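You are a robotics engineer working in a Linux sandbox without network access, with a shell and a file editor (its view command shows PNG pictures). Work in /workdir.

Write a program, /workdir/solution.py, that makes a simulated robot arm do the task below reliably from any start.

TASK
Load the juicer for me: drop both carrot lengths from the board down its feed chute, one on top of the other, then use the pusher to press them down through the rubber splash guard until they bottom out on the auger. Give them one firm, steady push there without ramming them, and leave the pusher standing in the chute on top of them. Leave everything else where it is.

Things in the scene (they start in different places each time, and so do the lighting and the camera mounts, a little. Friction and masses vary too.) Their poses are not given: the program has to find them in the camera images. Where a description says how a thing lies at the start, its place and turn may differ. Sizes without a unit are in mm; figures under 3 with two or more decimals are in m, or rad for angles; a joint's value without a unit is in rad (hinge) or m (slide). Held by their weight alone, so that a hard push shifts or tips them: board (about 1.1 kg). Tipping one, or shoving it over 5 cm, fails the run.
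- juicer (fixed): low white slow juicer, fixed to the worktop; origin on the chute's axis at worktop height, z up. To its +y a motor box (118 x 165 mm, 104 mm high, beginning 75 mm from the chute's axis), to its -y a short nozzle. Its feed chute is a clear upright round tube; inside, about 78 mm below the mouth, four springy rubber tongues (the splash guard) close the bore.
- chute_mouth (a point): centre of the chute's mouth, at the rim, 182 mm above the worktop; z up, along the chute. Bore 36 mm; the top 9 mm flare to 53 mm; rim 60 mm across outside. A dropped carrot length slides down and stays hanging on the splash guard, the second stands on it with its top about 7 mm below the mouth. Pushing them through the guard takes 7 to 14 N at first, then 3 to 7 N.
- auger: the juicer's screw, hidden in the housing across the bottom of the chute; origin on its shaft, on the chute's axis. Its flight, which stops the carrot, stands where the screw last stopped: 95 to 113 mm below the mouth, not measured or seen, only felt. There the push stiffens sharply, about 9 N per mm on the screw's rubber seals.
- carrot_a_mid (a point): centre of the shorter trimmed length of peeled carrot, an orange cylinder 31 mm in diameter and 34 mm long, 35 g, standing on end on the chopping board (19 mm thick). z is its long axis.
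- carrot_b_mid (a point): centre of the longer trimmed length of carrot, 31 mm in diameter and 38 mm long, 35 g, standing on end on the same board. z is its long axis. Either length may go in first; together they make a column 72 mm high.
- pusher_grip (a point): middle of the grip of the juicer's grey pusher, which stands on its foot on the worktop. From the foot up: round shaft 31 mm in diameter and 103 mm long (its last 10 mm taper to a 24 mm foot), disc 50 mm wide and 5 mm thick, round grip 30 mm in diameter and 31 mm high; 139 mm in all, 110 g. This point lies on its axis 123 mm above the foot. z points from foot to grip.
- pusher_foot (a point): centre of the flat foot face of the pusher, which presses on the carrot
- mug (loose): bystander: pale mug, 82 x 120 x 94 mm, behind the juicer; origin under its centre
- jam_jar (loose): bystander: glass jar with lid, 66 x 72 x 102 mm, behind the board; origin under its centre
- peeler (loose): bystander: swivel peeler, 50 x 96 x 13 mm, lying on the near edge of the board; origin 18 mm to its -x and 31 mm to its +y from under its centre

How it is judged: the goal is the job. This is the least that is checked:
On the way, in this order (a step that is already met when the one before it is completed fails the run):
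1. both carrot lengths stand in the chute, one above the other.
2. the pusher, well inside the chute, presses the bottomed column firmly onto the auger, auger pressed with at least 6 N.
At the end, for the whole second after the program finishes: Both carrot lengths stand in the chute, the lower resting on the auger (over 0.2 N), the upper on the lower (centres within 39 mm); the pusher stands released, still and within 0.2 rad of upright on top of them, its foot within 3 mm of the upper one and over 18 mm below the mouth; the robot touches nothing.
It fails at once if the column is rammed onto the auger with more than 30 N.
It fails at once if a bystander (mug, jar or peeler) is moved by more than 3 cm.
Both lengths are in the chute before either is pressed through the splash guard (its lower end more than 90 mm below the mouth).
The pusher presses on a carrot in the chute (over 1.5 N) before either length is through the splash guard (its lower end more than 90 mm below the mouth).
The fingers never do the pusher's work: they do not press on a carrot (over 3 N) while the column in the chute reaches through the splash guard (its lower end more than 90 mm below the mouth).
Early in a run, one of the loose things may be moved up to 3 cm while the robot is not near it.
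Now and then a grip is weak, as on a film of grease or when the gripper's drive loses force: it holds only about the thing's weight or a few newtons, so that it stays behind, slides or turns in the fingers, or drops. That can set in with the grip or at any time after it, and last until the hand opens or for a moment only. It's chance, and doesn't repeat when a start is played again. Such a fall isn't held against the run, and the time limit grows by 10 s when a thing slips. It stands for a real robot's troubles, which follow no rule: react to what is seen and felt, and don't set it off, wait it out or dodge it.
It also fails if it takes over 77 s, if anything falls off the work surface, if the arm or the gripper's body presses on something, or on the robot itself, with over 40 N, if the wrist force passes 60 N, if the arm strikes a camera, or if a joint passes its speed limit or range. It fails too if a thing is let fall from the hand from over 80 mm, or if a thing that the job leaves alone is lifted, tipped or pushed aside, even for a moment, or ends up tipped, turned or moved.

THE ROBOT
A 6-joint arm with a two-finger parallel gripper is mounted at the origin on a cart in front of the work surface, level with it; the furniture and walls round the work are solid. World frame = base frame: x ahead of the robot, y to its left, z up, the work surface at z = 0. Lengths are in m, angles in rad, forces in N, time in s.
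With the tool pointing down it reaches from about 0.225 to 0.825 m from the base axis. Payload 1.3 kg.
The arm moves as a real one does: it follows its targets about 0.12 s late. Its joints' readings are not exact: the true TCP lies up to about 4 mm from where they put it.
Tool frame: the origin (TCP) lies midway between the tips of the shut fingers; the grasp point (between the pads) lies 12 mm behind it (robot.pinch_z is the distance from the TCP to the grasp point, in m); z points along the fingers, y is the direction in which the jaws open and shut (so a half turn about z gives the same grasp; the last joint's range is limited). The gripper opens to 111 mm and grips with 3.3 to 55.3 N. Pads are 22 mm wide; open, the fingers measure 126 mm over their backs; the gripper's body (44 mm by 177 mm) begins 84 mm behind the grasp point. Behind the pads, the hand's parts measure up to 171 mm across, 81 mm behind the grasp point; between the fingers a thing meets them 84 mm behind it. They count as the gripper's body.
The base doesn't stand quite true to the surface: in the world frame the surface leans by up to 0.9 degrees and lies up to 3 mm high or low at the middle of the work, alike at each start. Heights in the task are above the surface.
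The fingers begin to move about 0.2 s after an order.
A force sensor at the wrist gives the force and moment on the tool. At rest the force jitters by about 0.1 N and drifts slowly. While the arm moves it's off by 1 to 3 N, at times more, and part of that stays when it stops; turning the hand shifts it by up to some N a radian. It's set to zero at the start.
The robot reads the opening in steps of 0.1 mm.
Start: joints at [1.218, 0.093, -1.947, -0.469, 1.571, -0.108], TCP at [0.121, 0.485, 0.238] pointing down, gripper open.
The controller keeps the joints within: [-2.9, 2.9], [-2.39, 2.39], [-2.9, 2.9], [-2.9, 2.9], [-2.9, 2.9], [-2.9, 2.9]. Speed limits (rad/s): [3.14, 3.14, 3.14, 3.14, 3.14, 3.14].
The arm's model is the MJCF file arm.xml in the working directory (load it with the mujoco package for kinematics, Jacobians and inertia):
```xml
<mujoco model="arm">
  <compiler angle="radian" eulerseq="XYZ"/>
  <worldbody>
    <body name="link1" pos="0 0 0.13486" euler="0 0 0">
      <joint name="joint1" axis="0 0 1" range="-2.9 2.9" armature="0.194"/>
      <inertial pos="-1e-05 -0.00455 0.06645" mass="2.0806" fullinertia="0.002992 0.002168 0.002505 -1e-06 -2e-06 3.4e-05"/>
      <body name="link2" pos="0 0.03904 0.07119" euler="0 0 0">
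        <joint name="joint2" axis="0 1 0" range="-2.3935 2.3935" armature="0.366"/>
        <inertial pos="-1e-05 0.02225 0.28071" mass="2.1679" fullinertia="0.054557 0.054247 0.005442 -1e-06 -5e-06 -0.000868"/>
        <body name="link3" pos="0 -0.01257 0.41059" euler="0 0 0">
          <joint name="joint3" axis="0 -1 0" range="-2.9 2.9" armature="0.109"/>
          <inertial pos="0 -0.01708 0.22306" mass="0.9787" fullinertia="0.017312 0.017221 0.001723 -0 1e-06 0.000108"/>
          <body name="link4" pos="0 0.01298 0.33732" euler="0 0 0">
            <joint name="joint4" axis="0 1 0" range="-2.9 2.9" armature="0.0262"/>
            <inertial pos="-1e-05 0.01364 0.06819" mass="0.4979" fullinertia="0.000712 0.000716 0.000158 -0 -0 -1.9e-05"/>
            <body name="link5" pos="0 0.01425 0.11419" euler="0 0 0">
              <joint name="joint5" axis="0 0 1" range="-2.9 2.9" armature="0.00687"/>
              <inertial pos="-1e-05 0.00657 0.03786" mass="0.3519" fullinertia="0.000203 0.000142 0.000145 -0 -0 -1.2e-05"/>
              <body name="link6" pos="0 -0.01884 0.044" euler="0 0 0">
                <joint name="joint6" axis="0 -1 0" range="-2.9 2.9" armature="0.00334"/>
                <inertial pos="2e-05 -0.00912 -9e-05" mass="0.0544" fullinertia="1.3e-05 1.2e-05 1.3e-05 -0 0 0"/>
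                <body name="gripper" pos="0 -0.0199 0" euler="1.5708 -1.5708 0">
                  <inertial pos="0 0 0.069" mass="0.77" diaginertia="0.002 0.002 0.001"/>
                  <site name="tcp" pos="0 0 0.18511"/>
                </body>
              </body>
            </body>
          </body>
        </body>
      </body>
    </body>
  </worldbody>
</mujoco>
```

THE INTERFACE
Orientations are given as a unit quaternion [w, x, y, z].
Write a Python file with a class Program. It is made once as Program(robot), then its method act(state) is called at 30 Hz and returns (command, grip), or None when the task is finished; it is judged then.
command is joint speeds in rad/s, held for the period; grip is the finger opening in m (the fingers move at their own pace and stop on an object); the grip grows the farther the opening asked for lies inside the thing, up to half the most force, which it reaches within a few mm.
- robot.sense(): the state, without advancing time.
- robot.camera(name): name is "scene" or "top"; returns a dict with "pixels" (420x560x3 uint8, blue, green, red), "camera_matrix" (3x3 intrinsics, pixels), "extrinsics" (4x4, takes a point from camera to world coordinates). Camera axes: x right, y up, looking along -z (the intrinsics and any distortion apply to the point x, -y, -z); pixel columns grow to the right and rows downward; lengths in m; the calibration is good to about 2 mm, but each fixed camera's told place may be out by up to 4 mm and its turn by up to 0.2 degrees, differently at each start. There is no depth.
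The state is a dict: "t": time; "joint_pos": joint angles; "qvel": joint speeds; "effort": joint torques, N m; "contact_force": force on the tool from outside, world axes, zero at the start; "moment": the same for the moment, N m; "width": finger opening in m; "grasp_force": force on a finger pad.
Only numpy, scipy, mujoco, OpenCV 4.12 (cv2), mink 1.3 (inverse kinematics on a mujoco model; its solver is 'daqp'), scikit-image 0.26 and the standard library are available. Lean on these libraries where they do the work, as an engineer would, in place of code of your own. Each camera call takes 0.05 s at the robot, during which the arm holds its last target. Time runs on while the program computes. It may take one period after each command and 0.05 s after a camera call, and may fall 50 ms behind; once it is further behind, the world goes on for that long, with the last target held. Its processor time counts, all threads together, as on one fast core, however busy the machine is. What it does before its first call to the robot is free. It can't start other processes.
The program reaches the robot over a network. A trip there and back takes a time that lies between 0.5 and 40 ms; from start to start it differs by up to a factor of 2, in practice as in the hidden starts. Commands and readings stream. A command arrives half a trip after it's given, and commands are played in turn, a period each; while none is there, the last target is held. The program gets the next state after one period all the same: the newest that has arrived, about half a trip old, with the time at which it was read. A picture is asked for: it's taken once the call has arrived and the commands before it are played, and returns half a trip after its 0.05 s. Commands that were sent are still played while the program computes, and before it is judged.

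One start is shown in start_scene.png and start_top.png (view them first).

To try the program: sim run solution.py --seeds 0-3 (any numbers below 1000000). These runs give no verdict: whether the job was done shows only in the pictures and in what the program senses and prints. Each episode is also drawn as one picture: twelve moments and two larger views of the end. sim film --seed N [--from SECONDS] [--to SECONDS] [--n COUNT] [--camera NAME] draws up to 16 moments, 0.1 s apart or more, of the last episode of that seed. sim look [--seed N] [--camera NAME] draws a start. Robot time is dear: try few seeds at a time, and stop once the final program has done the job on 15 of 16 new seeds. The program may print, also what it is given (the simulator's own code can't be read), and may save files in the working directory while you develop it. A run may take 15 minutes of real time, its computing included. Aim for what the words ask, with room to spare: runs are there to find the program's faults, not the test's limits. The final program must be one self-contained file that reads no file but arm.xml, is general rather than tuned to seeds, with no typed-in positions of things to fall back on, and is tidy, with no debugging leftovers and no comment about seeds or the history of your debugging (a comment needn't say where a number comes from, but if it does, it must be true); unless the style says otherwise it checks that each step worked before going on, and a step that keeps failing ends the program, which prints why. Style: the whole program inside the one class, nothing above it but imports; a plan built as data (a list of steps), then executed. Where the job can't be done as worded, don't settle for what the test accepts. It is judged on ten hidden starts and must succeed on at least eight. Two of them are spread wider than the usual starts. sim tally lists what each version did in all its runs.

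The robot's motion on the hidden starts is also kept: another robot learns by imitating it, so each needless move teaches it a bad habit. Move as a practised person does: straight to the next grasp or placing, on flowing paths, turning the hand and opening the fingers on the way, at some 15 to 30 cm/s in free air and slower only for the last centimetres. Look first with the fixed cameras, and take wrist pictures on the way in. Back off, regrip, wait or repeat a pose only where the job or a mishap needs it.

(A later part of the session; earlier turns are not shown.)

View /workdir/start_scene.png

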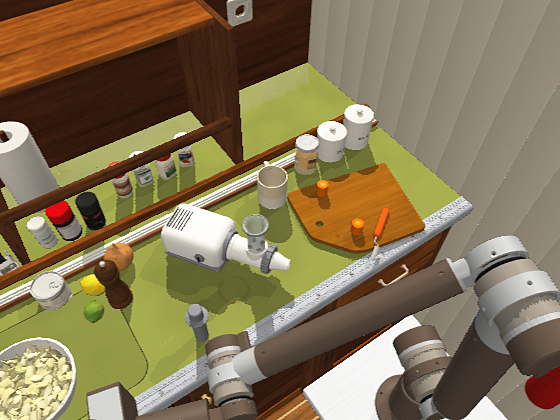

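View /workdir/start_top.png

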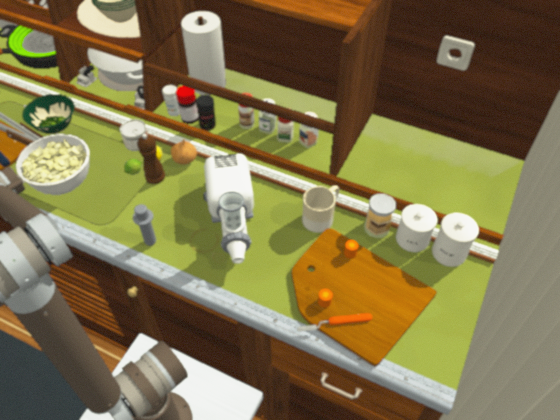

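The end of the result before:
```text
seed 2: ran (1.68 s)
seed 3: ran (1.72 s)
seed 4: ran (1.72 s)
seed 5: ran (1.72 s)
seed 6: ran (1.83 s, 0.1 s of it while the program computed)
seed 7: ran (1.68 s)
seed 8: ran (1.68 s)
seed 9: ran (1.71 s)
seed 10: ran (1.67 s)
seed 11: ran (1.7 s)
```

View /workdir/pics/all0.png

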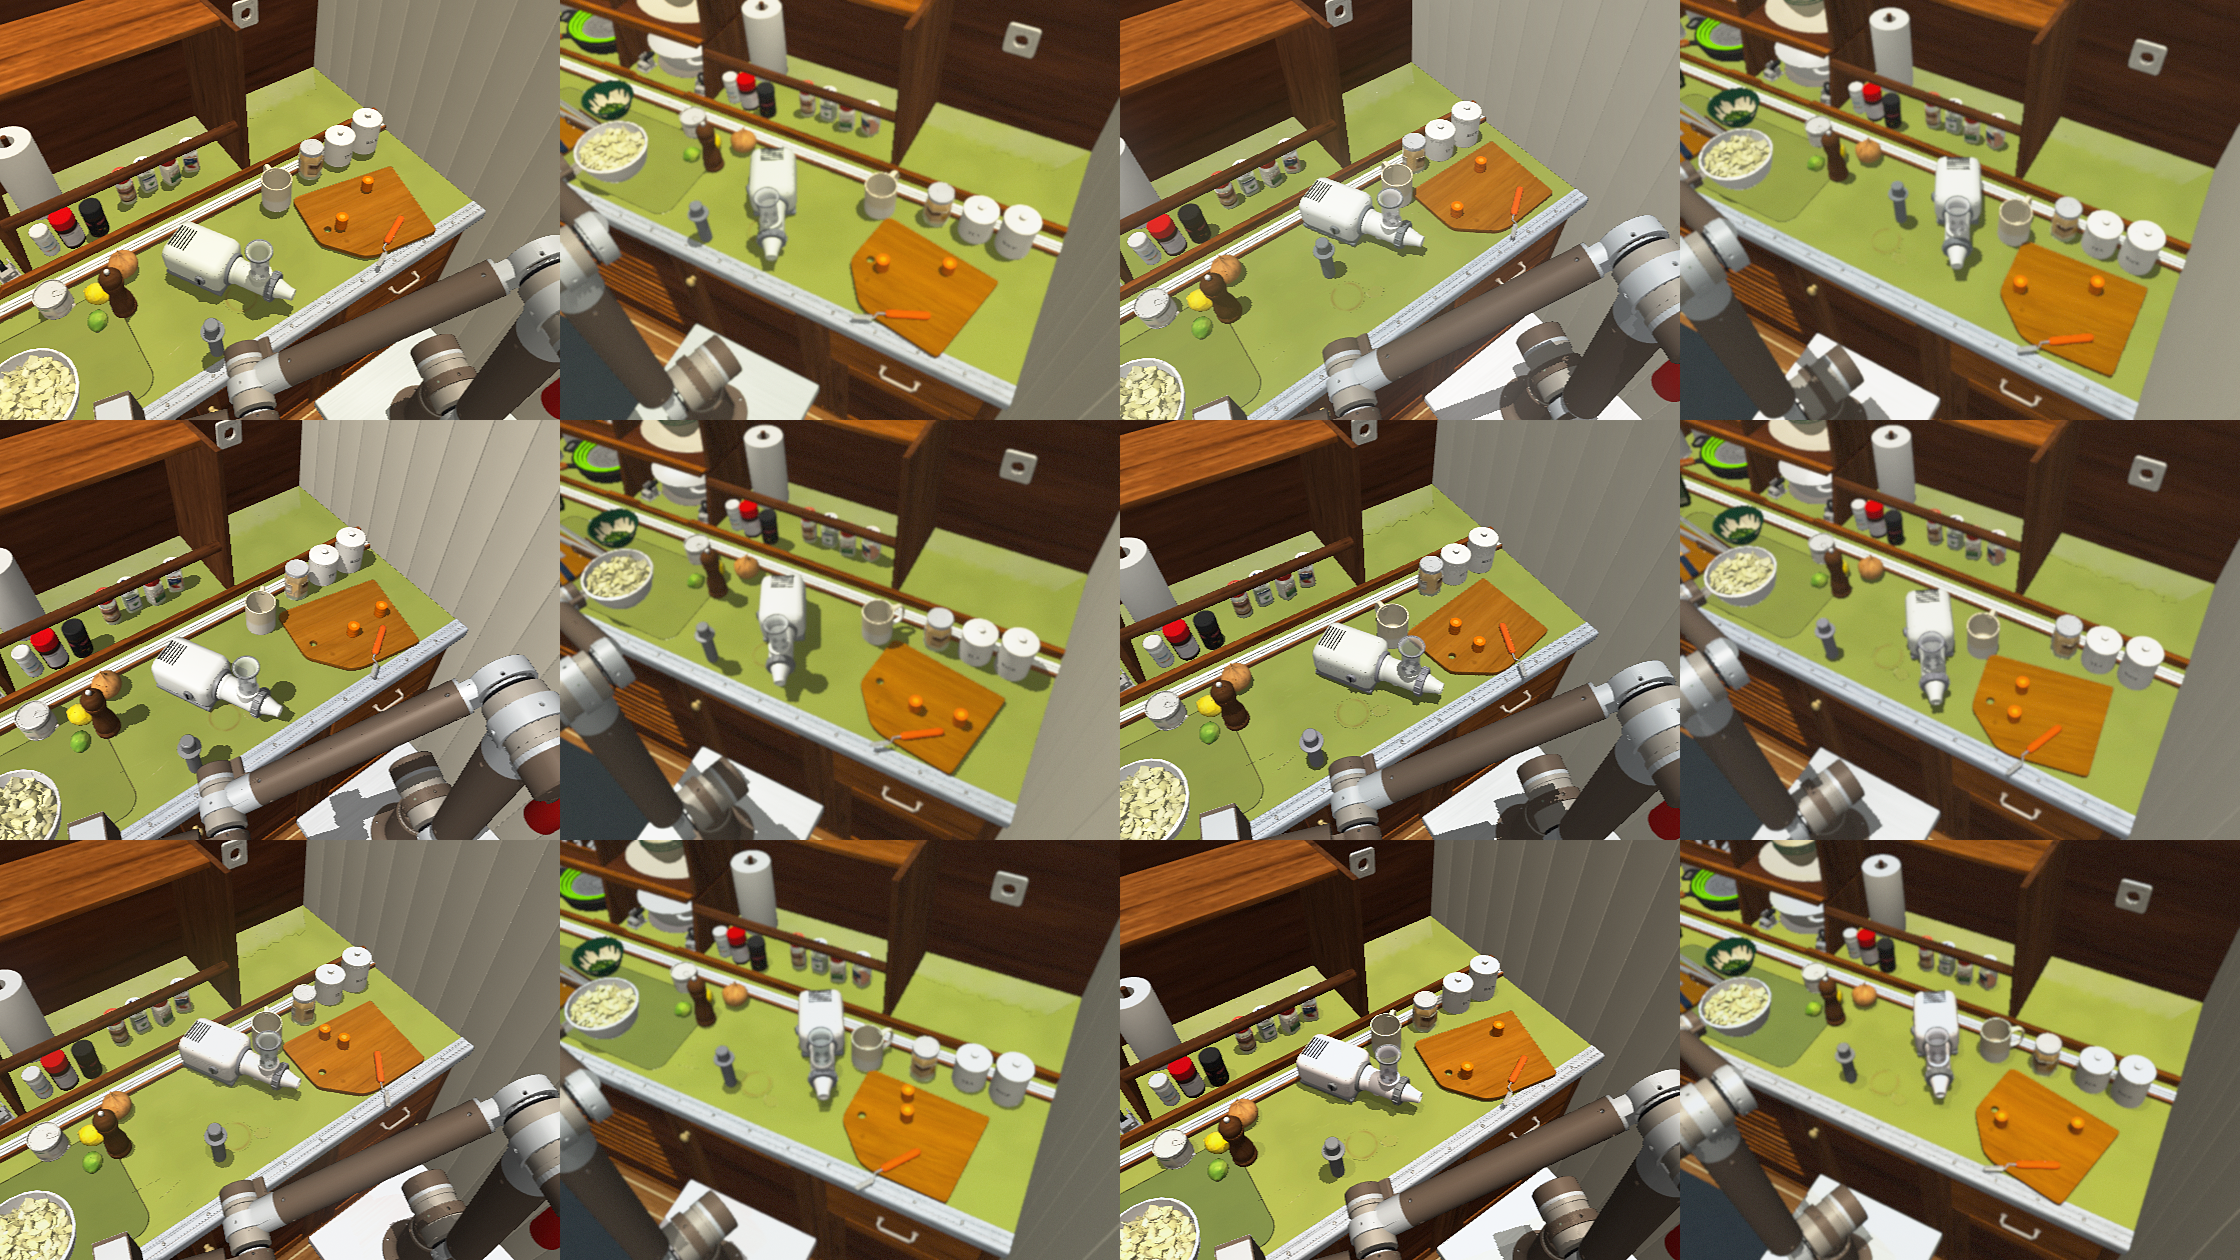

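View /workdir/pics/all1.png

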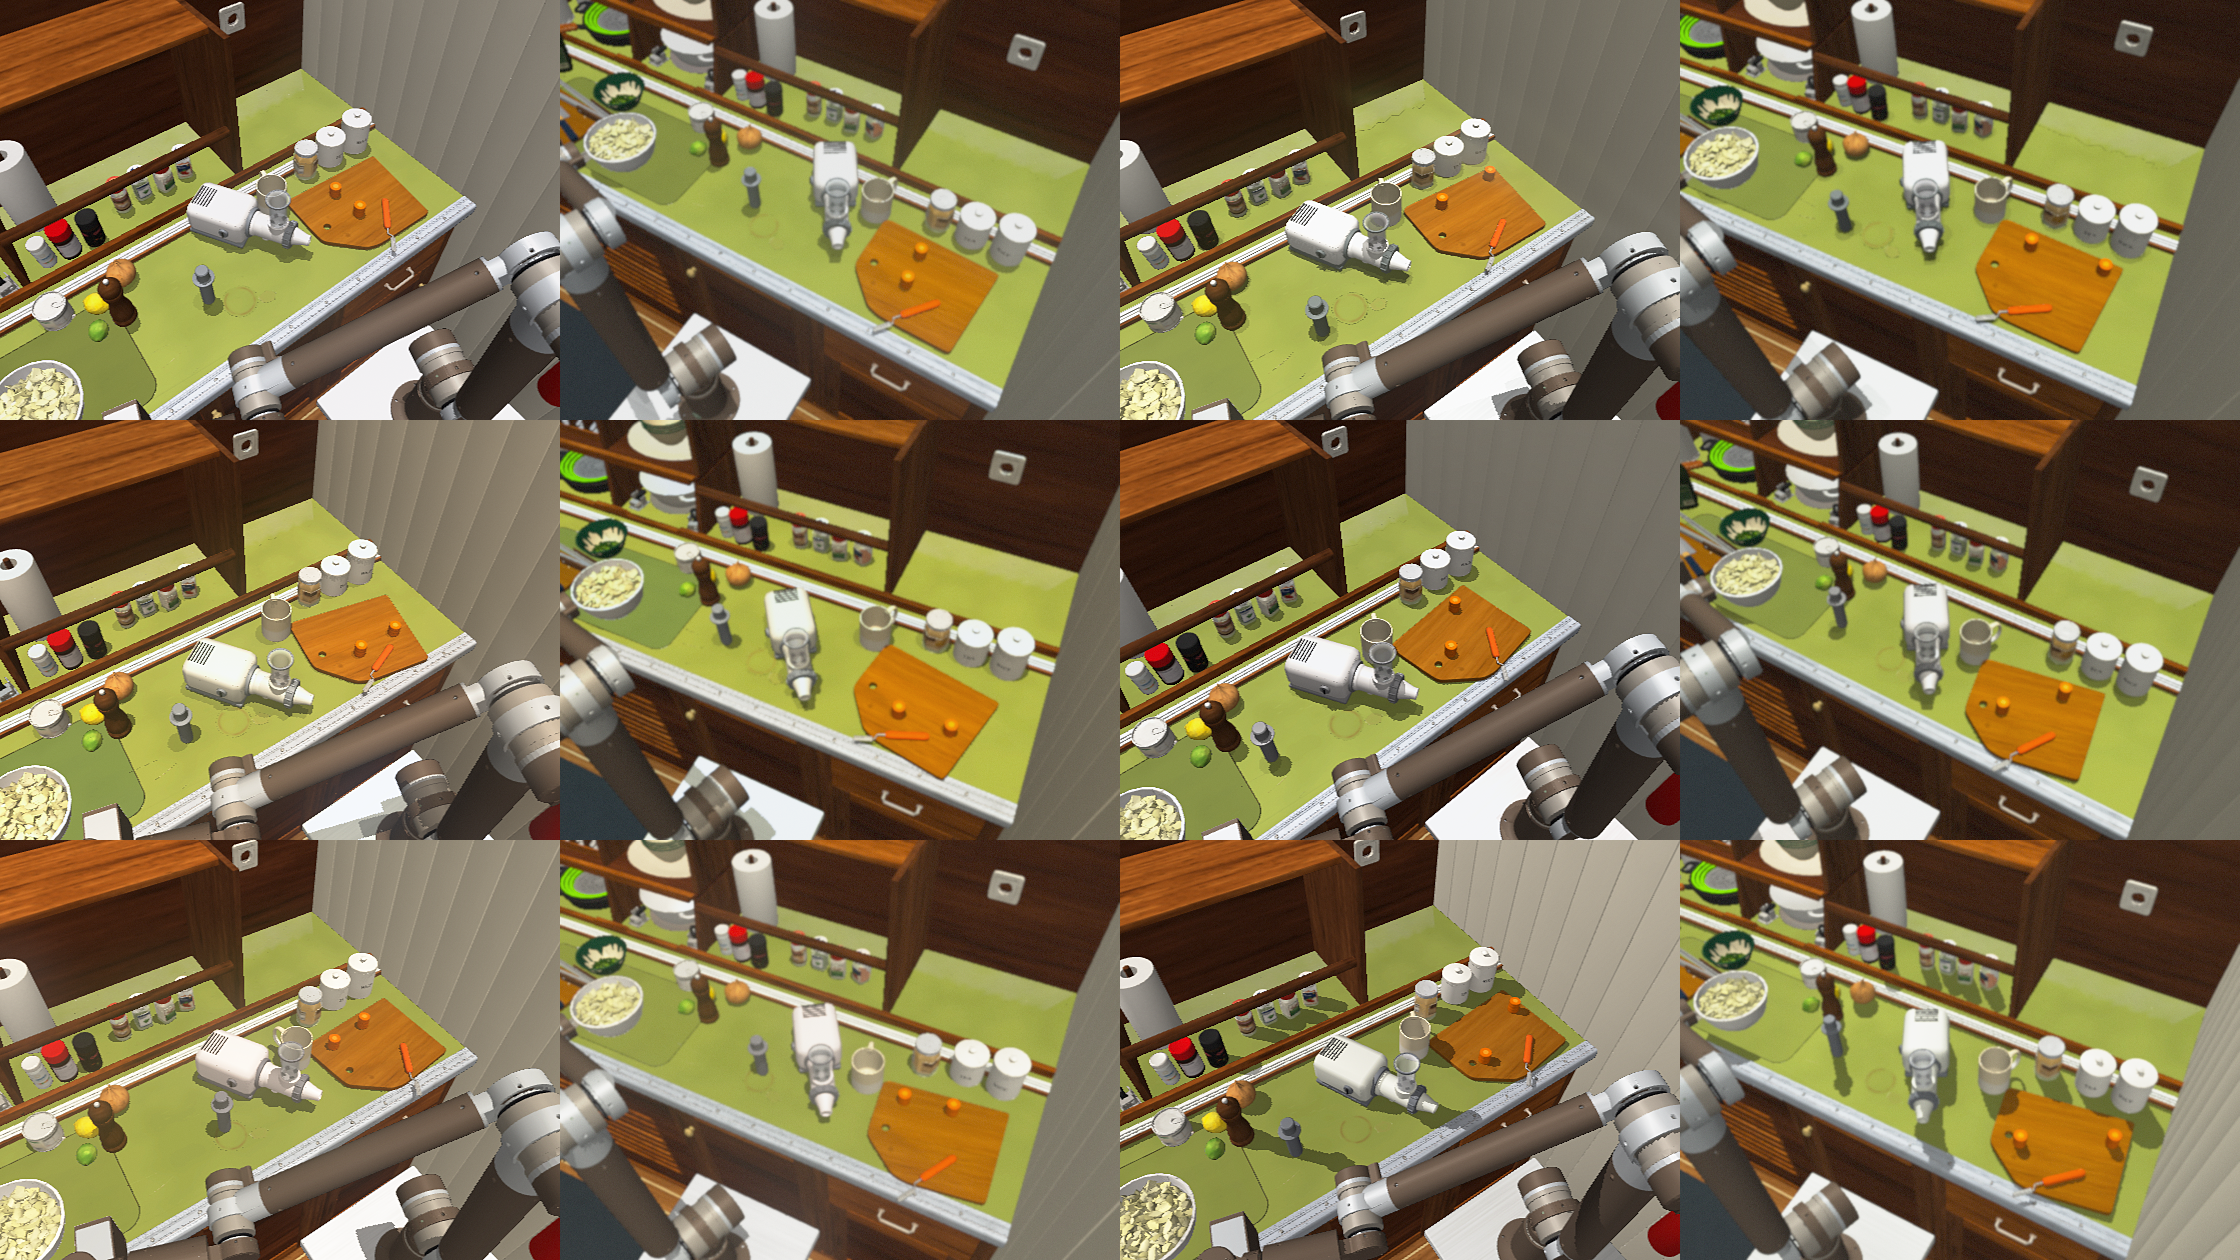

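```bash
cd /workdir; cat > dev/common.py <<'E'
import pickle,glob,cv2,numpy as np
fs=sorted(glob.glob('/workdir/data/cap_*.pkl'))
D=[pickle.load(open(f,'rb')) for f in fs]
def proj(c,P):
    P=np.asarray(P,float);E=c['extrinsics'];K=c['camera_matrix']
    q=(P-E[:3,3])@E[:3,:3]
    return np.stack([K[0,0]*q[...,0]/-q[...,2]+K[0,2],K[1,1]*q[...,1]/q[...,2]+K[1,2]],-1)
def back(c,uv,z):
    E=c['extrinsics'];K=c['camera_matrix']
    d=E[:3,:3]@np.array([(uv[0]-K[0,2])/K[0,0],-(uv[1]-K[1,2])/K[1,1],-1])
    return E[:3,3]+d*(z-E[2,3])/d[2]
E
cat > dev/z.py <<'E'
from common import *
d=D[0]
a=d['scene'][0]['pixels'][150:370,150:450]; b=d['top'][0]['pixels'][140:360,120:420]
cv2.imwrite('pics/z.png',np.vstack([cv2.resize(x,None,fx=5,fy=5,interpolation=cv2.INTER_CUBIC) for x in (a,b)]))
for n in('scene','top'):
    print(np.std(d[n][0]['pixels'].astype(float)-d[n][1]['pixels']))
print(back(d['scene'][0],(259,250),.182),back(d['top'][0],(210,198),.182))
print(back(d['scene'][0],(211,325),.139),back(d['top'][0],(138,205),.139))
print(back(d['scene'][0],(342,218),.055),back(d['top'][0],(322,260),.055))
for p in [(484,210),(315,68),(240,370),(230,170),(247,148),(130,270),(108,275),(367,115),(238,128),(0,225),(230,30),(0,100)]: print(p,back(d['scene'][0],p,0))
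E
python dev/z.py
```

View /workdir/pics/z.png

```text
1.7948758278856909
3.677590227168372
[0.42483607 0.11551587 0.182     ] [0.42083941 0.10871808 0.182     ]
[0.35262733 0.27600338 0.139     ] [0.35446106 0.27031448 0.139     ]
[ 0.46350573 -0.15782451  0.055     ] [ 0.46023568 -0.15854473  0.055     ]
(484, 210) [ 0.29801122 -0.53117791  0.        ]
(315, 68) [ 1.08388377 -0.54265678  0.        ]
(240, 370) [0.29207048 0.25485131 0.        ]
(230, 170) [ 0.81669508 -0.02953495  0.        ]
(247, 148) [ 0.86782959 -0.11998214  0.        ]
(130, 270) [0.65949733 0.3510202  0.        ]
(108, 275) [0.67625828 0.40173842 0.        ]
(367, 115) [ 0.78117732 -0.52743083  0.        ]
(238, 128) [ 0.96148222 -0.14440001  0.        ]
(0, 225) [0.98379675 0.5826222  0.        ]
(230, 30) [ 1.47325511 -0.41668206  0.        ]
(0, 100) [1.52694864 0.4471582  0.        ]
```

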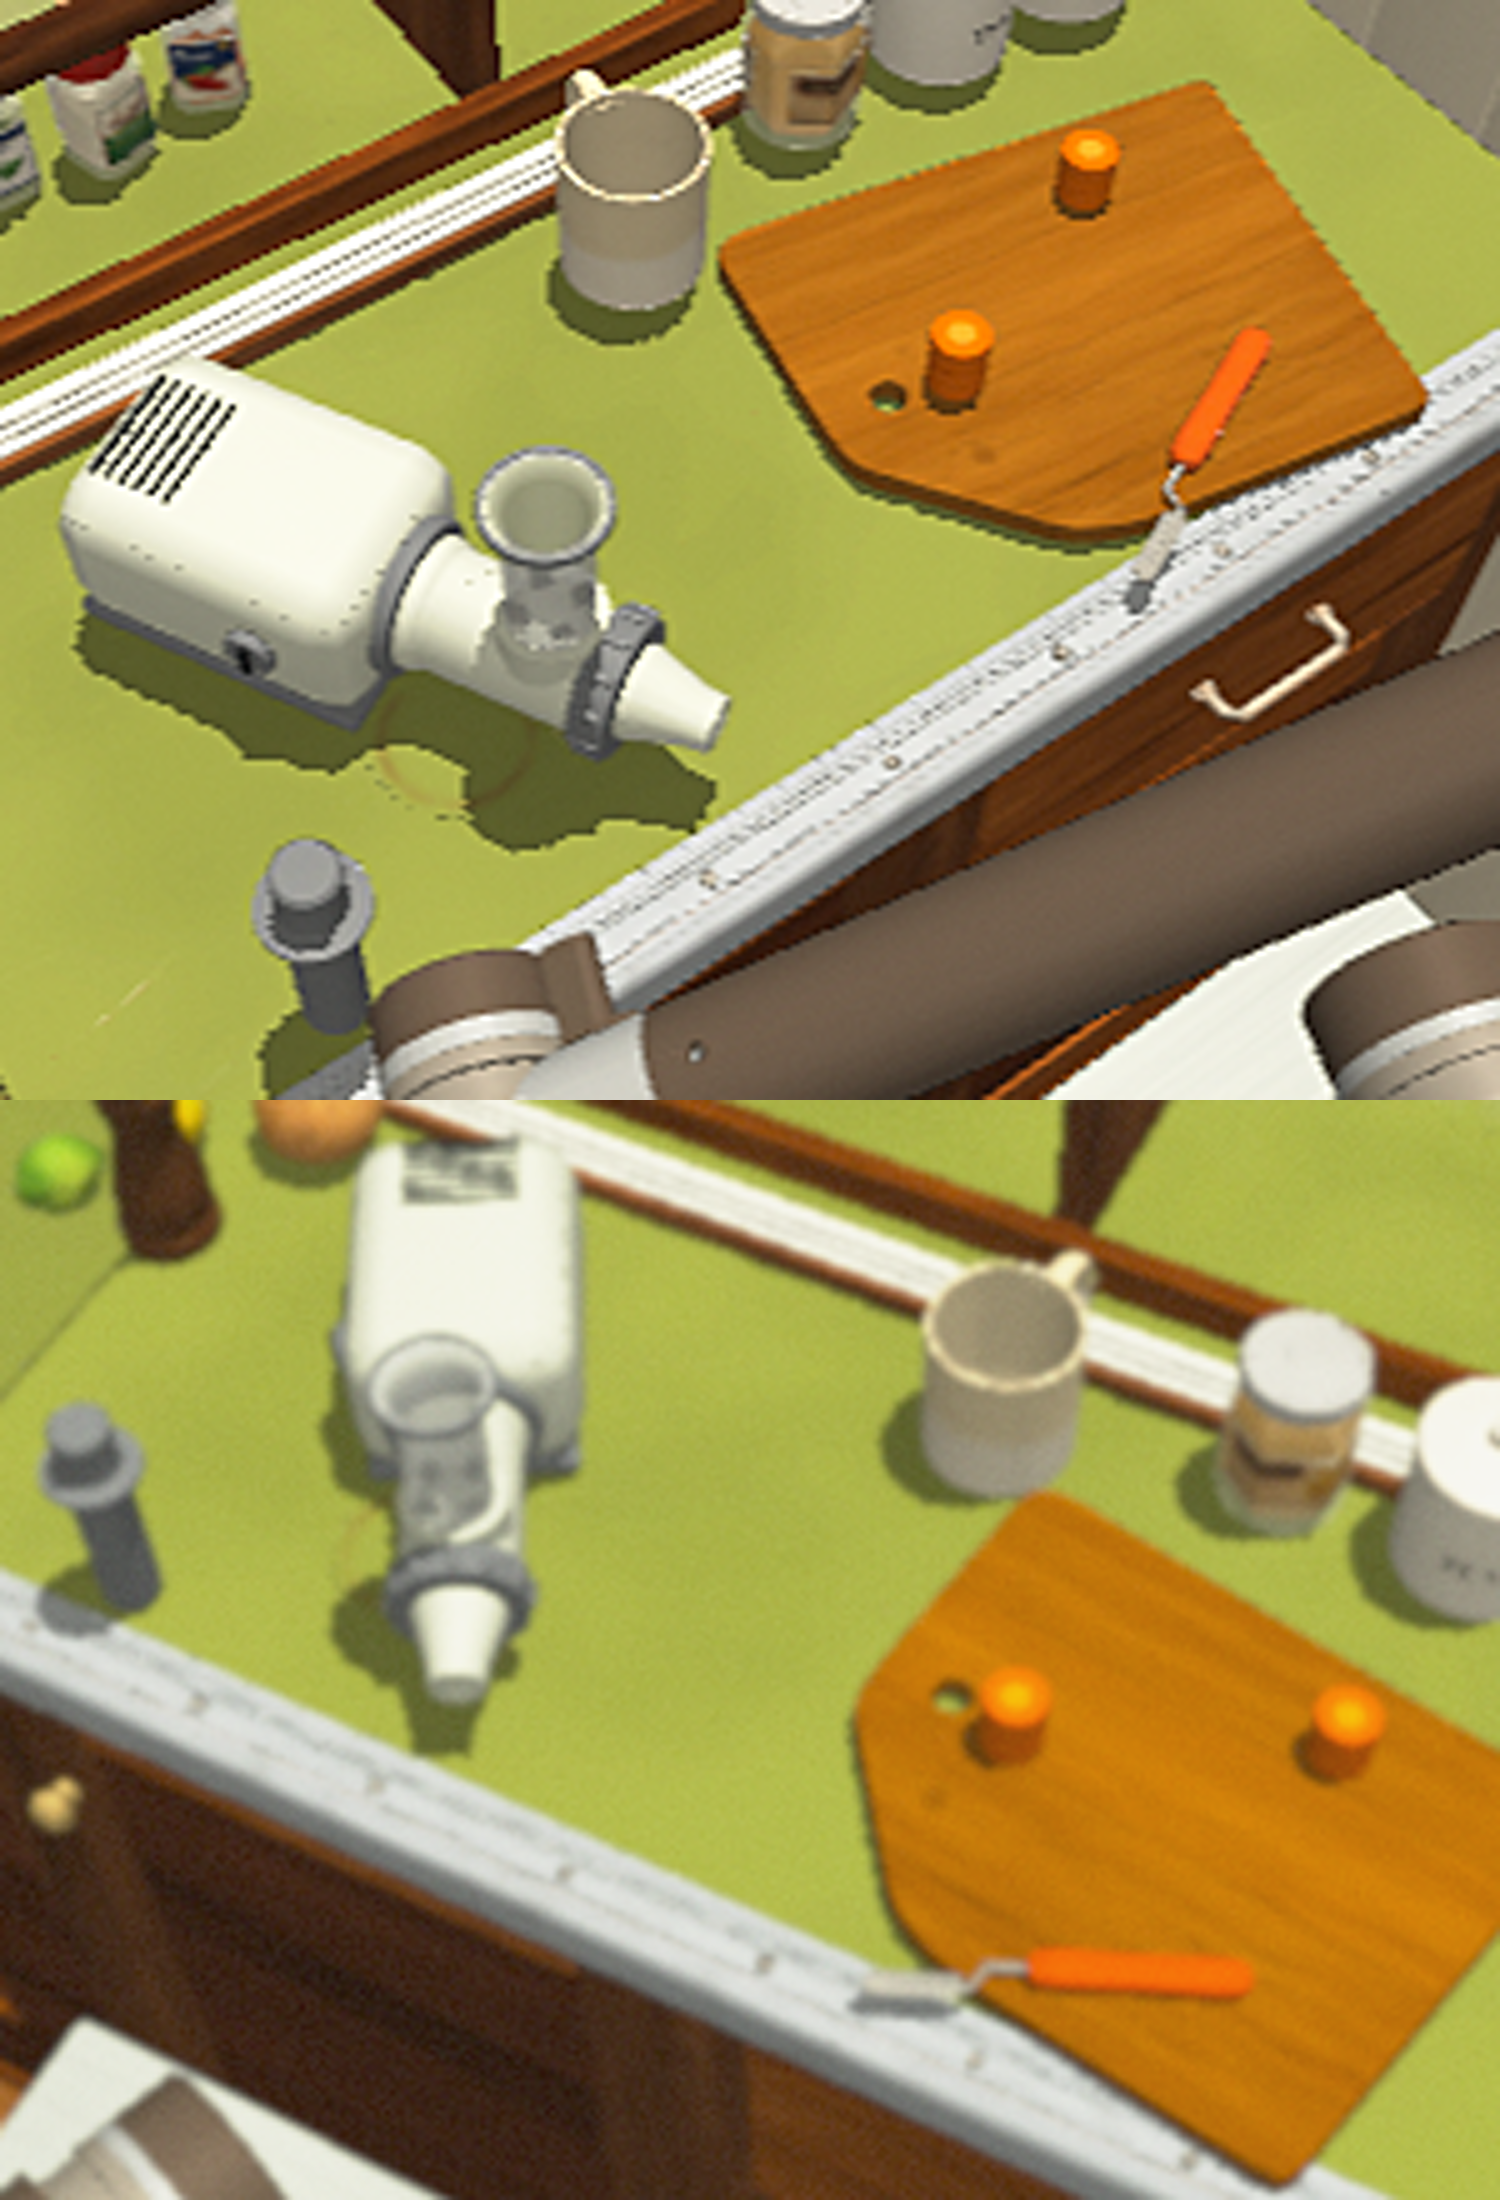

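```bash
cd /workdir; cat >> dev/common.py <<'E'
def rect(c,z,x0,x1,y0,y1,res=.001,img=None):
    X,Y=np.meshgrid(np.arange(x0,x1,res),np.arange(y0,y1,res),indexing='ij')
    uv=proj(c,np.stack([X,Y,np.full_like(X,z)],-1)).astype(np.float32)
    return cv2.remap(c['pixels'] if img is None else img,uv[...,0],uv[...,1],cv2.INTER_LINEAR)
E
cat > dev/z.py <<'E'
from common import *
rows=[]
for d in D:
    r=[]
    for n in('scene','top'):
        im=rect(d[n][0],.055,.27,.67,-.5,-.05,.0015)
        f=im.astype(float)+1
        h=np.clip((f[...,1]/f[...,2]-.35)/.45*255,0,255).astype(np.uint8)
        r+= [im,cv2.cvtColor(h,cv2.COLOR_GRAY2BGR)]
    rows.append(np.hstack(r))
cv2.imwrite('pics/z.png',np.hstack([np.vstack(rows[:6]),np.vstack(rows[6:])]))
np.set_printoptions(linewidth=250)
for n,(u,v) in (('scene',(342,217)),('top',(323,259))):
    im=D[0][n][0]['pixels']
    for ch in (2,1,0): print(im[v-7:v+18:2,u-9:u+10,ch])
E
python dev/z.py
```

View /workdir/pics/z.png

```text
[[199 197 192 194 199 202 197 194 194 197 195 193 196 198 195 197 200 202 203]
 [201 198 193 193 191 185 225 252 255 255 255 242 209 196 200 199 201 202 203]
 [199 197 190 212 254 255 254 254 254 254 254 254 255 255 231 199 201 202 204]
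 [205 208 179 241 255 254 254 254 254 254 254 254 254 254 255 241 196 199 197]
 [209 209 179 135 254 255 255 254 254 252 253 254 254 255 255 234 194 199 203]
 [206 209 165 120 118 175 253 255 255 255 255 255 255 211 135 177 207 201 202]
 [206 213 168 121 131 143 141 138 138 137 140 137 139 133 163 195 198 191 194]
 [206 195 144 127 140 133 127 139 145 147 145 142 139 130 177 204 199 190 181]
 [205 147 106 132 138 141 148 153 152 154 153 150 138 145 173 188 192 197 198]
 [201 144  88 107 134 148 151 153 153 154 154 146 116 159 188 188 188 188 190]
 [200 205 148  82  87  91  93 101 104  95  87  80 160 191 187 186 183 184 181]
 [179 186 194 204 144  77  79  79  76 159 197 192 186 183 180 181 182 181 185]
 [187 184 183 185 188 190 189 189 189 188 184 183 181 180 183 183 185 186 189]]
[[115 115 113 115 118 120 115 115 114 117 115 114 117 117 117 117 120 121 122]
 [119 118 114 114 114 113 119 129 131 131 133 129 124 121 121 119 120 121 124]
 [115 116 114 120 130 136 132 150 162 161 152 138 131 135 125 121 122 120 121]
 [126 125 107 115 133 132 165 191 196 192 194 190 151 133 134 128 121 122 117]
 [128 130 103  63 116 141 133 142 170 175 168 146 131 138 132 119 115 118 121]
 [122 128  94  55  51  76 115 141 144 143 144 146 130  86  62 104 126 124 120]
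 [123 130  92  49  58  65  63  63  62  61  63  61  62  56  88 115 117 112 114]
 [122 113  75  57  63  57  52  61  65  65  65  64  62  55 103 121 117 111 107]
 [123  89  53  57  60  62  67  71  69  72  69  66  60  72  99 111 115 116 118]
 [119  84  54  58  62  65  68  69  68  68  68  63  53  94 112 113 110 108 110]
 [118 120  87  50  53  54  57  58  57  57  53  51  95 112 109 107 105 106 105]
 [105 108 114 119  85  46  48  48  47  93 117 113 107 107 106 107 108 106 106]
 [108 108 110 107 108 111 110 108 110 110 107 104 105 102 105 106 107 108 112]]
[[21 19 22 22 27 27 24 27 23 28 23 24 28 27 23 26 28 27 27]
 [28 27 23 26 27 32 21  0  0  0  0 16 32 29 30 24 27 28 25]
 [22 26 23 21  0  0  0  0  9  9  0  0  0  0 17 32 26 24 25]
 [26 26 25  0  0  0 22 44 50 43 46 47  0  0  0 13 23 24 20]
 [31 28 22 14  0  0  0  0 26 44 33  0  0  0  0  7 25 20 24]
 [27 30 15  8  1  2  0  0  0  0  0  0  0  0  7 16 24 22 28]
 [26 30 23  6  3 10  3  9  3  2  9  2  9  3 15 27 27 17 24]
 [23 25  9  3  6  5  0  0  0  5  2  1  4  3 20 27 27 24 16]
 [29 21 15  3  1  0  7 11  0  8  6  5  5 10 12 23 26 26 25]
 [20 20 16  6  8  6  5  6  4  4  8  2  7 18 22 25 22 24 24]
 [24 22 23 13 14 16 13 18 12 14 12 16 19 20 22 17 17 18 19]
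 [22 20 25 20 22 12 13 14 20 22 20 22 21 16 20 24 25 24 20]
 [19 22 16 20 22 25 22 21 16 20 19 18 20 17 18 18 22 20 22]]
[[204 205 205 209 206 209 209 208 203 204 203 202 200 200 199 197 198 200 197]
 [203 200 206 210 220 234 241 244 245 245 244 241 234 221 208 201 196 199 198]
 [190 204 219 236 244 246 246 246 246 247 246 247 246 245 238 222 208 199 200]
 [150 190 224 243 247 247 247 247 247 247 247 247 247 246 245 237 219 206 201]
 [150 177 212 241 246 247 247 247 247 247 247 247 246 246 246 237 218 210 204]
 [184 177 168 199 234 246 247 247 247 247 247 246 247 246 237 217 207 208 207]
 [139 129 129 139 158 186 216 229 236 239 239 232 225 203 184 190 202 206 210]
 [106 114 127 138 145 148 149 156 158 159 160 159 163 162 176 194 200 201 204]
 [103 109 125 139 141 149 149 150 153 153 155 161 162 167 179 194 199 200 201]
 [109 101 111 129 141 147 150 151 156 159 157 161 164 166 184 198 200 202 203]
 [161 140 116 111 122 139 150 154 158 163 166 173 182 191 198 196 200 202 204]
 [189 182 175 171 169 178 177 183 184 185 190 191 188 192 195 199 196 198 199]
 [185 186 187 185 185 185 186 186 189 189 190 194 190 195 192 192 191 192 194]]
[[126 125 125 129 129 130 130 127 122 124 122 122 121 123 120 121 123 123 120]
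 [121 120 127 127 129 132 135 135 137 134 131 132 129 126 123 120 119 121 119]
 [118 123 127 130 130 137 141 150 158 160 151 147 141 135 129 127 125 119 125]
 [ 93 112 118 126 140 152 169 184 189 192 189 175 156 142 134 132 126 128 125]
 [ 98 104 109 120 131 148 159 178 186 185 184 172 153 140 133 128 123 129 128]
 [114 104  92  93 112 130 137 141 150 150 146 138 139 130 116 114 121 129 128]
 [ 85  75  67  69  71  84  97 110 114 117 117 108 107  93  90 111 126 126 130]
 [ 66  65  67  70  70  73  71  77  76  76  77  75  81  76  92 113 123 122 125]
 [ 65  63  64  69  67  71  72  72  76  75  75  78  76  84  98 113 124 122 122]
 [ 66  61  65  67  67  68  73  75  76  77  74  78  83  91 107 124 121 123 125]
 [ 97  86  70  68  66  74  82  82  83  88  85  96 108 112 119 120 119 124 126]
 [115 110 106 102 104 106 108 111 110 111 113 115 112 116 119 121 120 119 120]
 [110 116 115 110 110 111 109 113 115 115 114 122 117 118 116 117 118 116 119]]
[[10 10 10 10 10 10 10 10 10 10 10 10 10 10 10 10 10 10 10]
 [10 10 10 10 10 10 10 10 10 10 10 10 10 10 10 10 10 10 10]
 [10 10 10 10 10 10 10 10 10 10 10 10 10 10 10 10 10 10 10]
 [ 9 10 10 10 10 10 10 10 10 10 10 10 10 10 10 10 10 10 10]
 [16 10 10 10 10 10 10 10 10 10 10 10 10 10 10 10 10 10 10]
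 [ 9 10 10 10 10 10 10 10 10 10 10 10 10 10 10 10 10 10 10]
 [10 17 10 10 10 10 10 10 10 10 10 10 10 10 10 10 10 10 10]
 [18  9 10 10 11 10 10 10 10 10 10 10 10 10 10 10 10 10 10]
 [19 13 10 10 10 10 10 10 10 10 10 10 10 10 10 10 10 10 10]
 [10 10 10 10 10 10 10 10 10 10 10 10 10 10 10 10 10 10 10]
 [10 13 10 13 10 10 10 10 10 10 10 10 10 10 10 10 10 10 10]
 [10 10 13 10 10 10 10 10 10 10 10 10 10 10 10 10 10 10 10]
 [10 10 10 10 10 10 10 10 10 10 10 10 10 10 10 10 10 10 10]]
```

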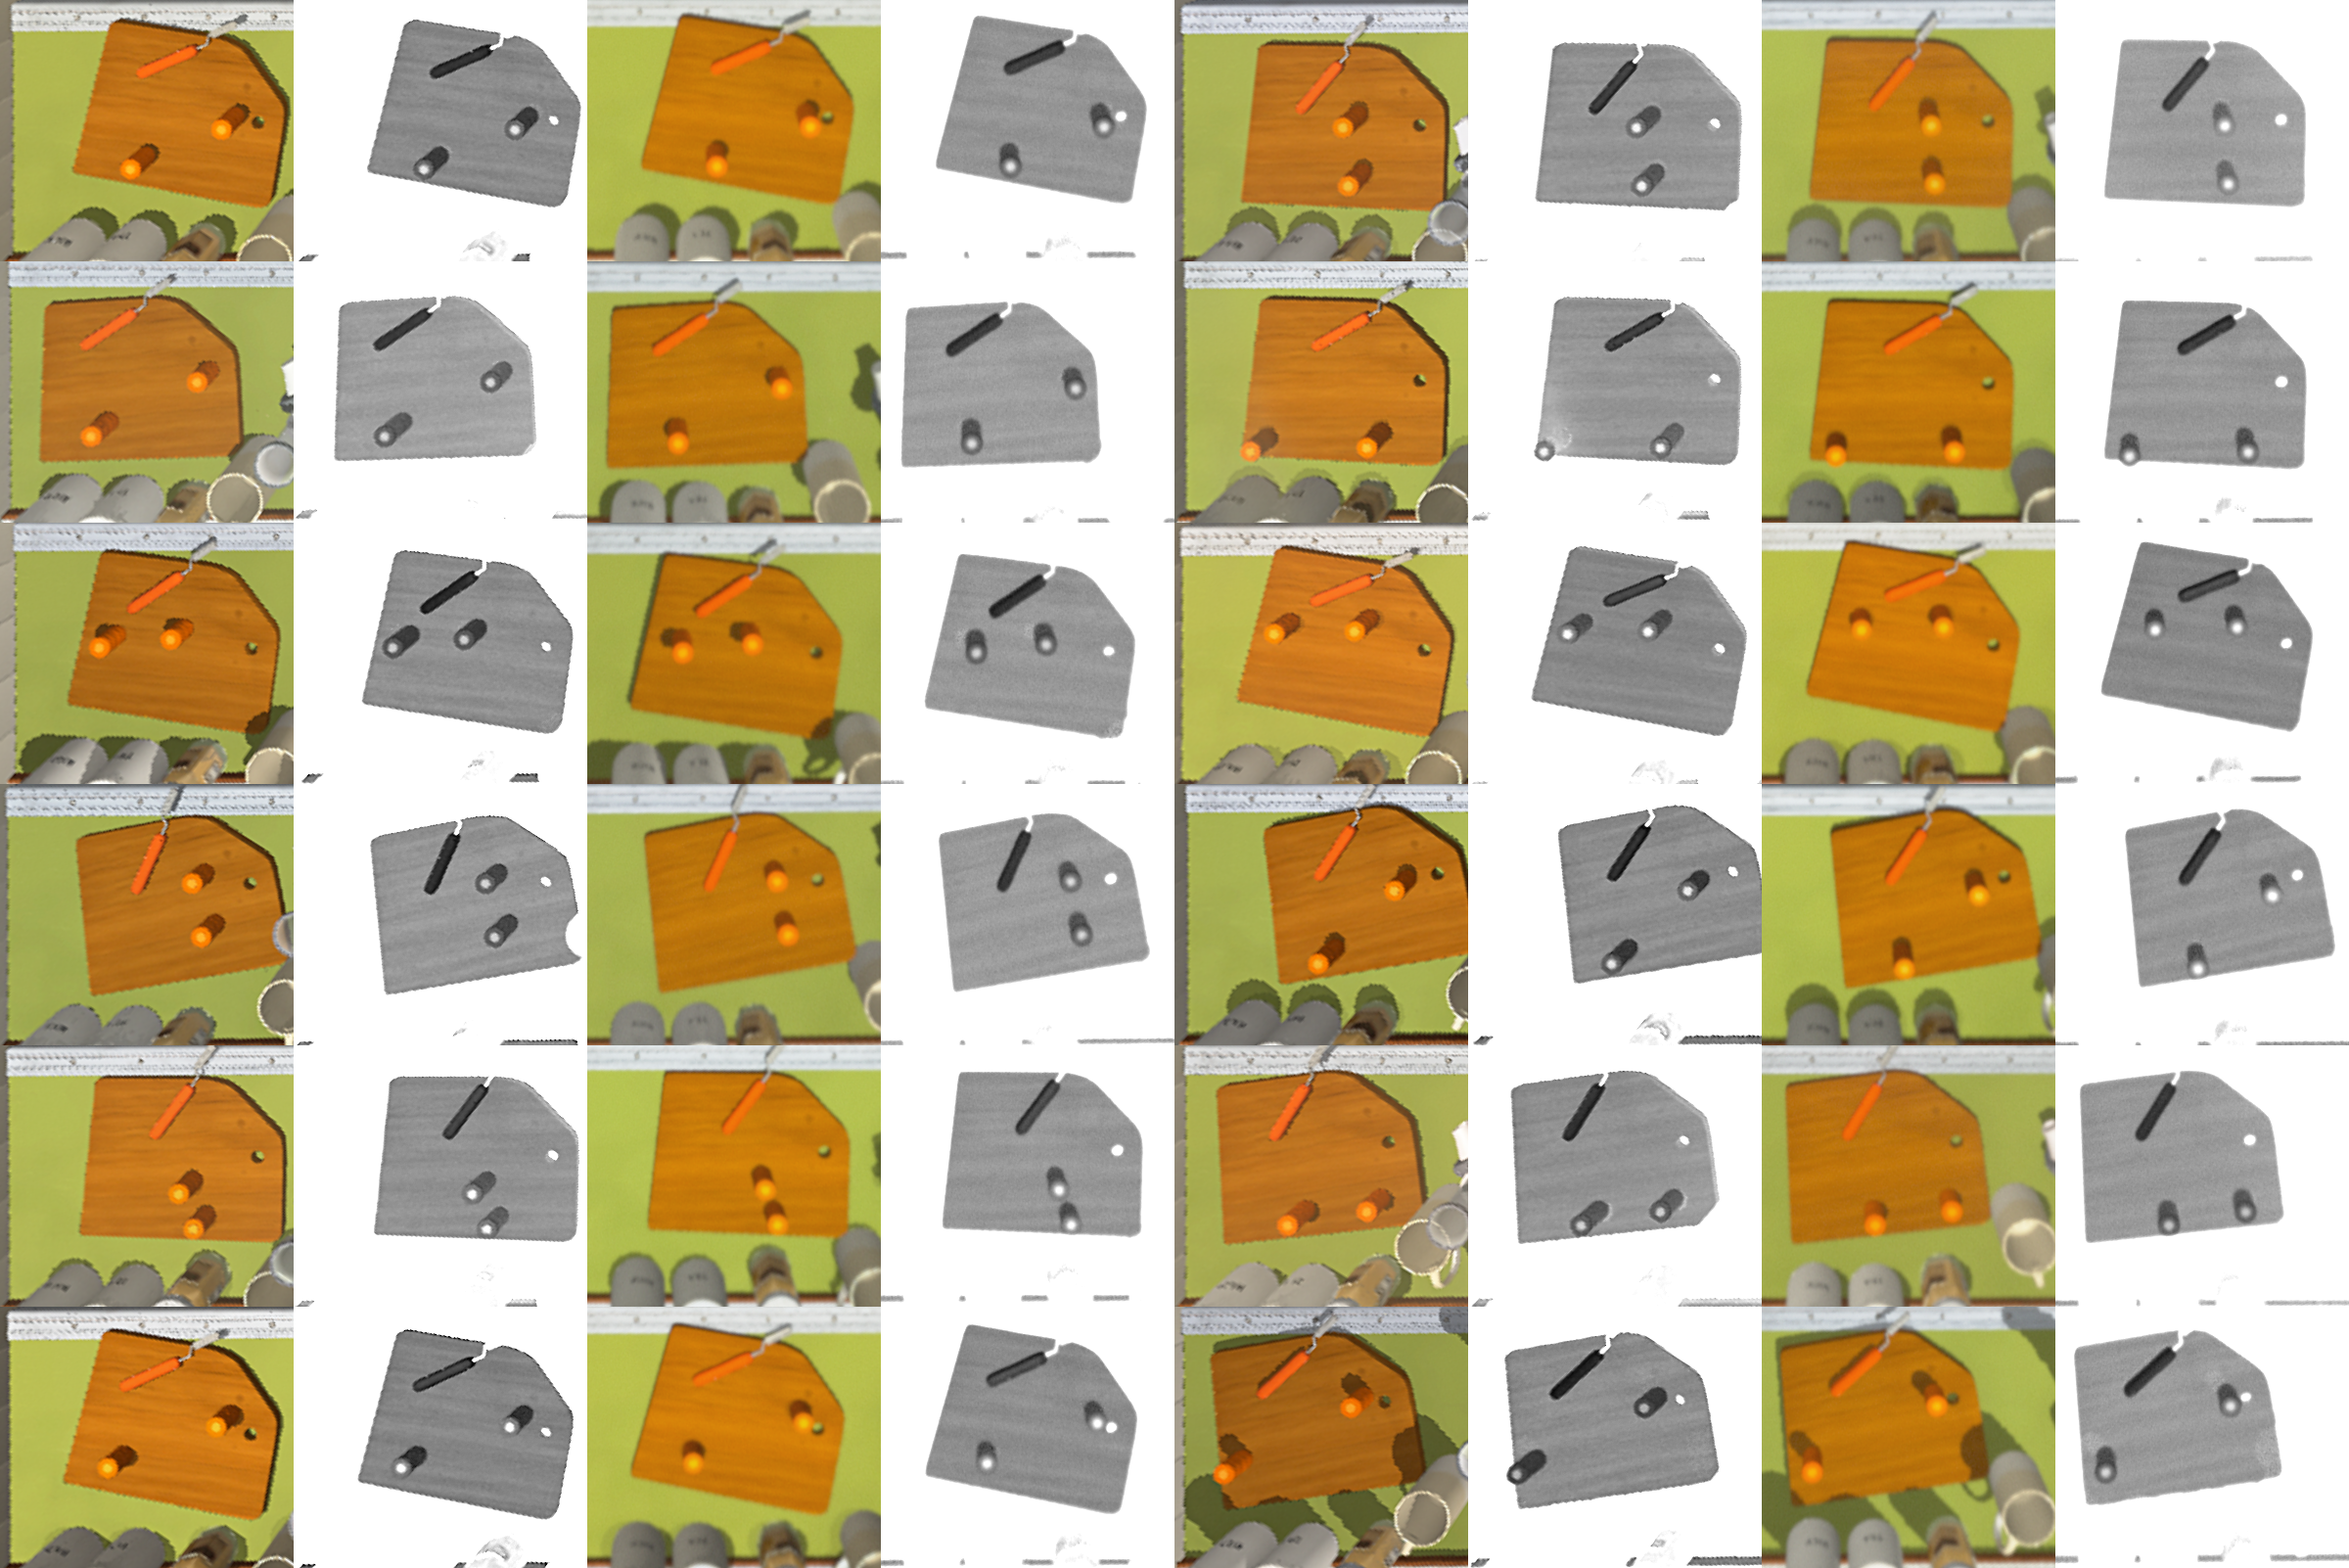

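```bash
cd /workdir; cat > dev/det.py <<'E'
from common import *
import time
from scipy import ndimage as ni
RES=.002; A=(.26,.72,-.54,.52)
def kern(r0,r1,res=RES,sec=None):
    n=int(r1/res)+2; y,x=np.mgrid[-n:n+1,-n:n+1]*res; r=np.hypot(x,y)
    k=np.clip((r1-r)/res+.5,0,1)*(np.clip((r-r0)/res+.5,0,1) if r0>0 else 1)
    if sec is not None: k=k*(np.cos(np.arctan2(y,x)-sec)>.7)
    return (k/k.sum()).astype(np.float32)
def F(a,*k,**kw): return cv2.filter2D(a,-1,kern(*k,**kw))
def chute_map(c):
    im=rect(c,.182,*A,RES).astype(np.float32)
    g=np.log(im[...,1]+im[...,2]+20)
    out=[]
    for s in np.arange(8)*np.pi/4:
        ring=F(g,.027,.030,sec=s)
        out.append(np.clip(np.minimum(F(g,.021,.0245,sec=s)-ring,F(g,.0325,.035,sec=s)-ring+.05),-.1,.2))
    grey=np.clip(1-(im.max(2)-im.min(2))/(im.max(2)+1)/.35,0,1)
    return np.mean(out,0)*F(grey,.022,.029)
def carrot_map(c):
    im=rect(c,.055,*A,RES).astype(np.float32)+1
    b,g,r=cv2.split(im)
    orange=np.clip((.72-g/r)/.08,0,1)*np.clip((.45-b/r)/.1,0,1)*np.clip((r-120)/60,0,1)
    core=F(g,0,.006)
    ring=np.max([F(g,.010,.014,sec=s) for s in np.arange(4)*np.pi/2],0)
    return np.clip(core/ring-1,0,.3)*F(orange,.010,.014)**2*np.clip((F(r,0,.006)/F(r,.010,.014)-.9)/.07,0,1)
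def peaks(ms,n,rad=.03):
    j=np.sqrt(np.prod([ni.maximum_filter(np.maximum(m,0),9) for m in ms],0))+.01*sum(ms)
    out=[]
    for _ in range(n):
        i,k=np.unravel_index(j.argmax(),j.shape); ps=[]
        for m in ms:
            w=m[max(i-6,0):i+7,max(k-6,0):k+7]; w=np.maximum(w-.6*w.max(),0)+1e-12
            ps.append(np.array(ni.center_of_mass(w))*RES+np.array([max(i-6,0),max(k-6,0)])*RES+[A[0],A[2]])
        out.append((j[i,k],np.array(ps)))
        j[max(i-12,0):i+13,max(k-12,0):k+13]=0
    return out
if __name__=='__main__':
  np.set_printoptions(precision=1,suppress=True,linewidth=200)
  crops=[]
  for d in D:
    cs=[d[n][0] for n in('scene','top')]
    t=time.time()
    ch=peaks([chute_map(c) for c in cs],2); ca=peaks([carrot_map(c) for c in cs],3)
    print('%.2fs'%(time.time()-t),'chute %.3f/%.3f'%(ch[0][0],ch[1][0]),ch[0][1].mean(0)*1e3,(ch[0][1][0]-ch[0][1][1])*1e3,'carrots',['%.2f'%c[0] for c in ca],*[(str(c[1].mean(0)*1e3),str((c[1][0]-c[1][1])*1e3)) for c in ca[:2]])
    row=[]
    for c,p in zip(cs,ch[0][1]):
        im=cv2.resize(rect(c,.182,p[0]-.05,p[0]+.0499,p[1]-.05,p[1]+.0499,.0005),(200,200)); cv2.circle(im,(100,100),66,(0,0,255),1); row.append(im)
    crops.append(np.vstack(row))
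  cv2.imwrite('pics/z.png',np.vstack([np.hstack(crops[:6]),np.hstack(crops[6:12])]))
E
python dev/det.py
```

View /workdir/pics/z.png

```text
2.39s chute 0.078/0.044 [421.1 118. ] [ 4.8 -1.4] carrots ['0.31', '0.31', '0.08'] ('[ 526.8 -301.5]', '[4.3 1. ]') ('[ 466.4 -160.1]', '[ 4.2 -3.3]')
2.39s chute 0.093/0.047 [498.2 -15.9] [-8.5  1.1] carrots ['0.30', '0.30', '0.06'] ('[ 543.5 -361.5]', '[-10.9  -0.1]') ('[ 460.  -200.6]', '[-10.    3.1]')
2.37s chute 0.051/0.048 [423.8 104.8] [-5.8  4.7] carrots ['0.30', '0.30', '0.07'] ('[ 465.3 -351.5]', '[-8.2  5.3]') ('[ 452.8 -243.5]', '[-7.8  7.8]')
2.63s chute 0.055/0.041 [ 593.3 -363.5] [12.6 -5.5] carrots ['0.30', '0.30', '0.05'] ('[ 502.9 -192.7]', '[ 3.2 -0.3]') ('[ 420.7 -208.3]', '[3.  2.8]')
2.94s chute 0.060/0.052 [511.5   4.8] [3.1 3. ] carrots ['0.30', '0.29', '0.05'] ('[ 494.8 -227.4]', '[6.4 0.2]') ('[ 548.  -206.9]', '[6.8 4. ]')
2.40s chute 0.060/0.054 [507.2  33.2] [4.7 5.2] carrots ['0.30', '0.30', '0.07'] ('[ 451.3 -169.5]', '[ 5.9 -0.7]') ('[ 513.4 -337. ]', '[6.8 1.9]')
2.37s chute 0.058/0.054 [519.7 -13.2] [2.4 0.7] carrots ['0.31', '0.30', '0.07'] ('[ 553.3 -235.1]', '[2.7 0.8]') ('[ 464.  -241.9]', '[ 2.7 -1.9]')
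2.44s chute 0.082/0.058 [495.2  44.3] [-4.5  1.3] carrots ['0.30', '0.24', '0.10'] ('[ 558.9 -205.7]', '[-6.7 -0.9]') ('[ 563.9 -385.4]', '[-6.5  3.5]')
2.37s chute 0.054/0.051 [427.9  36.4] [5.3 3. ] carrots ['0.30', '0.30', '0.09'] ('[ 433.5 -223.7]', '[ 5.6 -3.3]') ('[ 437.3 -347.9]', '[ 5.7 -0.5]')
2.37s chute 0.046/0.045 [ 619.2 -338.7] [-5.9 15.7] carrots ['0.29', '0.29', '0.06'] ('[ 437.3 -166.2]', '[-7.6  3.4]') ('[ 549.3 -281.4]', '[-7.6  1.1]')
2.45s chute 0.054/0.041 [461.4 -15. ] [1.1 3.8] carrots ['0.30', '0.29', '0.07'] ('[ 524.8 -207.5]', '[-0.2  2.7]') ('[ 545.7 -327.2]', '[ 0.5 -1.1]')
2.64s chute 0.093/0.052 [424.9  22.8] [4.2 2.1] carrots ['0.31', '0.31', '0.04'] ('[ 525.  -424.5]', '[ 2.5 -1.9]') ('[ 423.5 -231.6]', '[2.7 1.1]')
```

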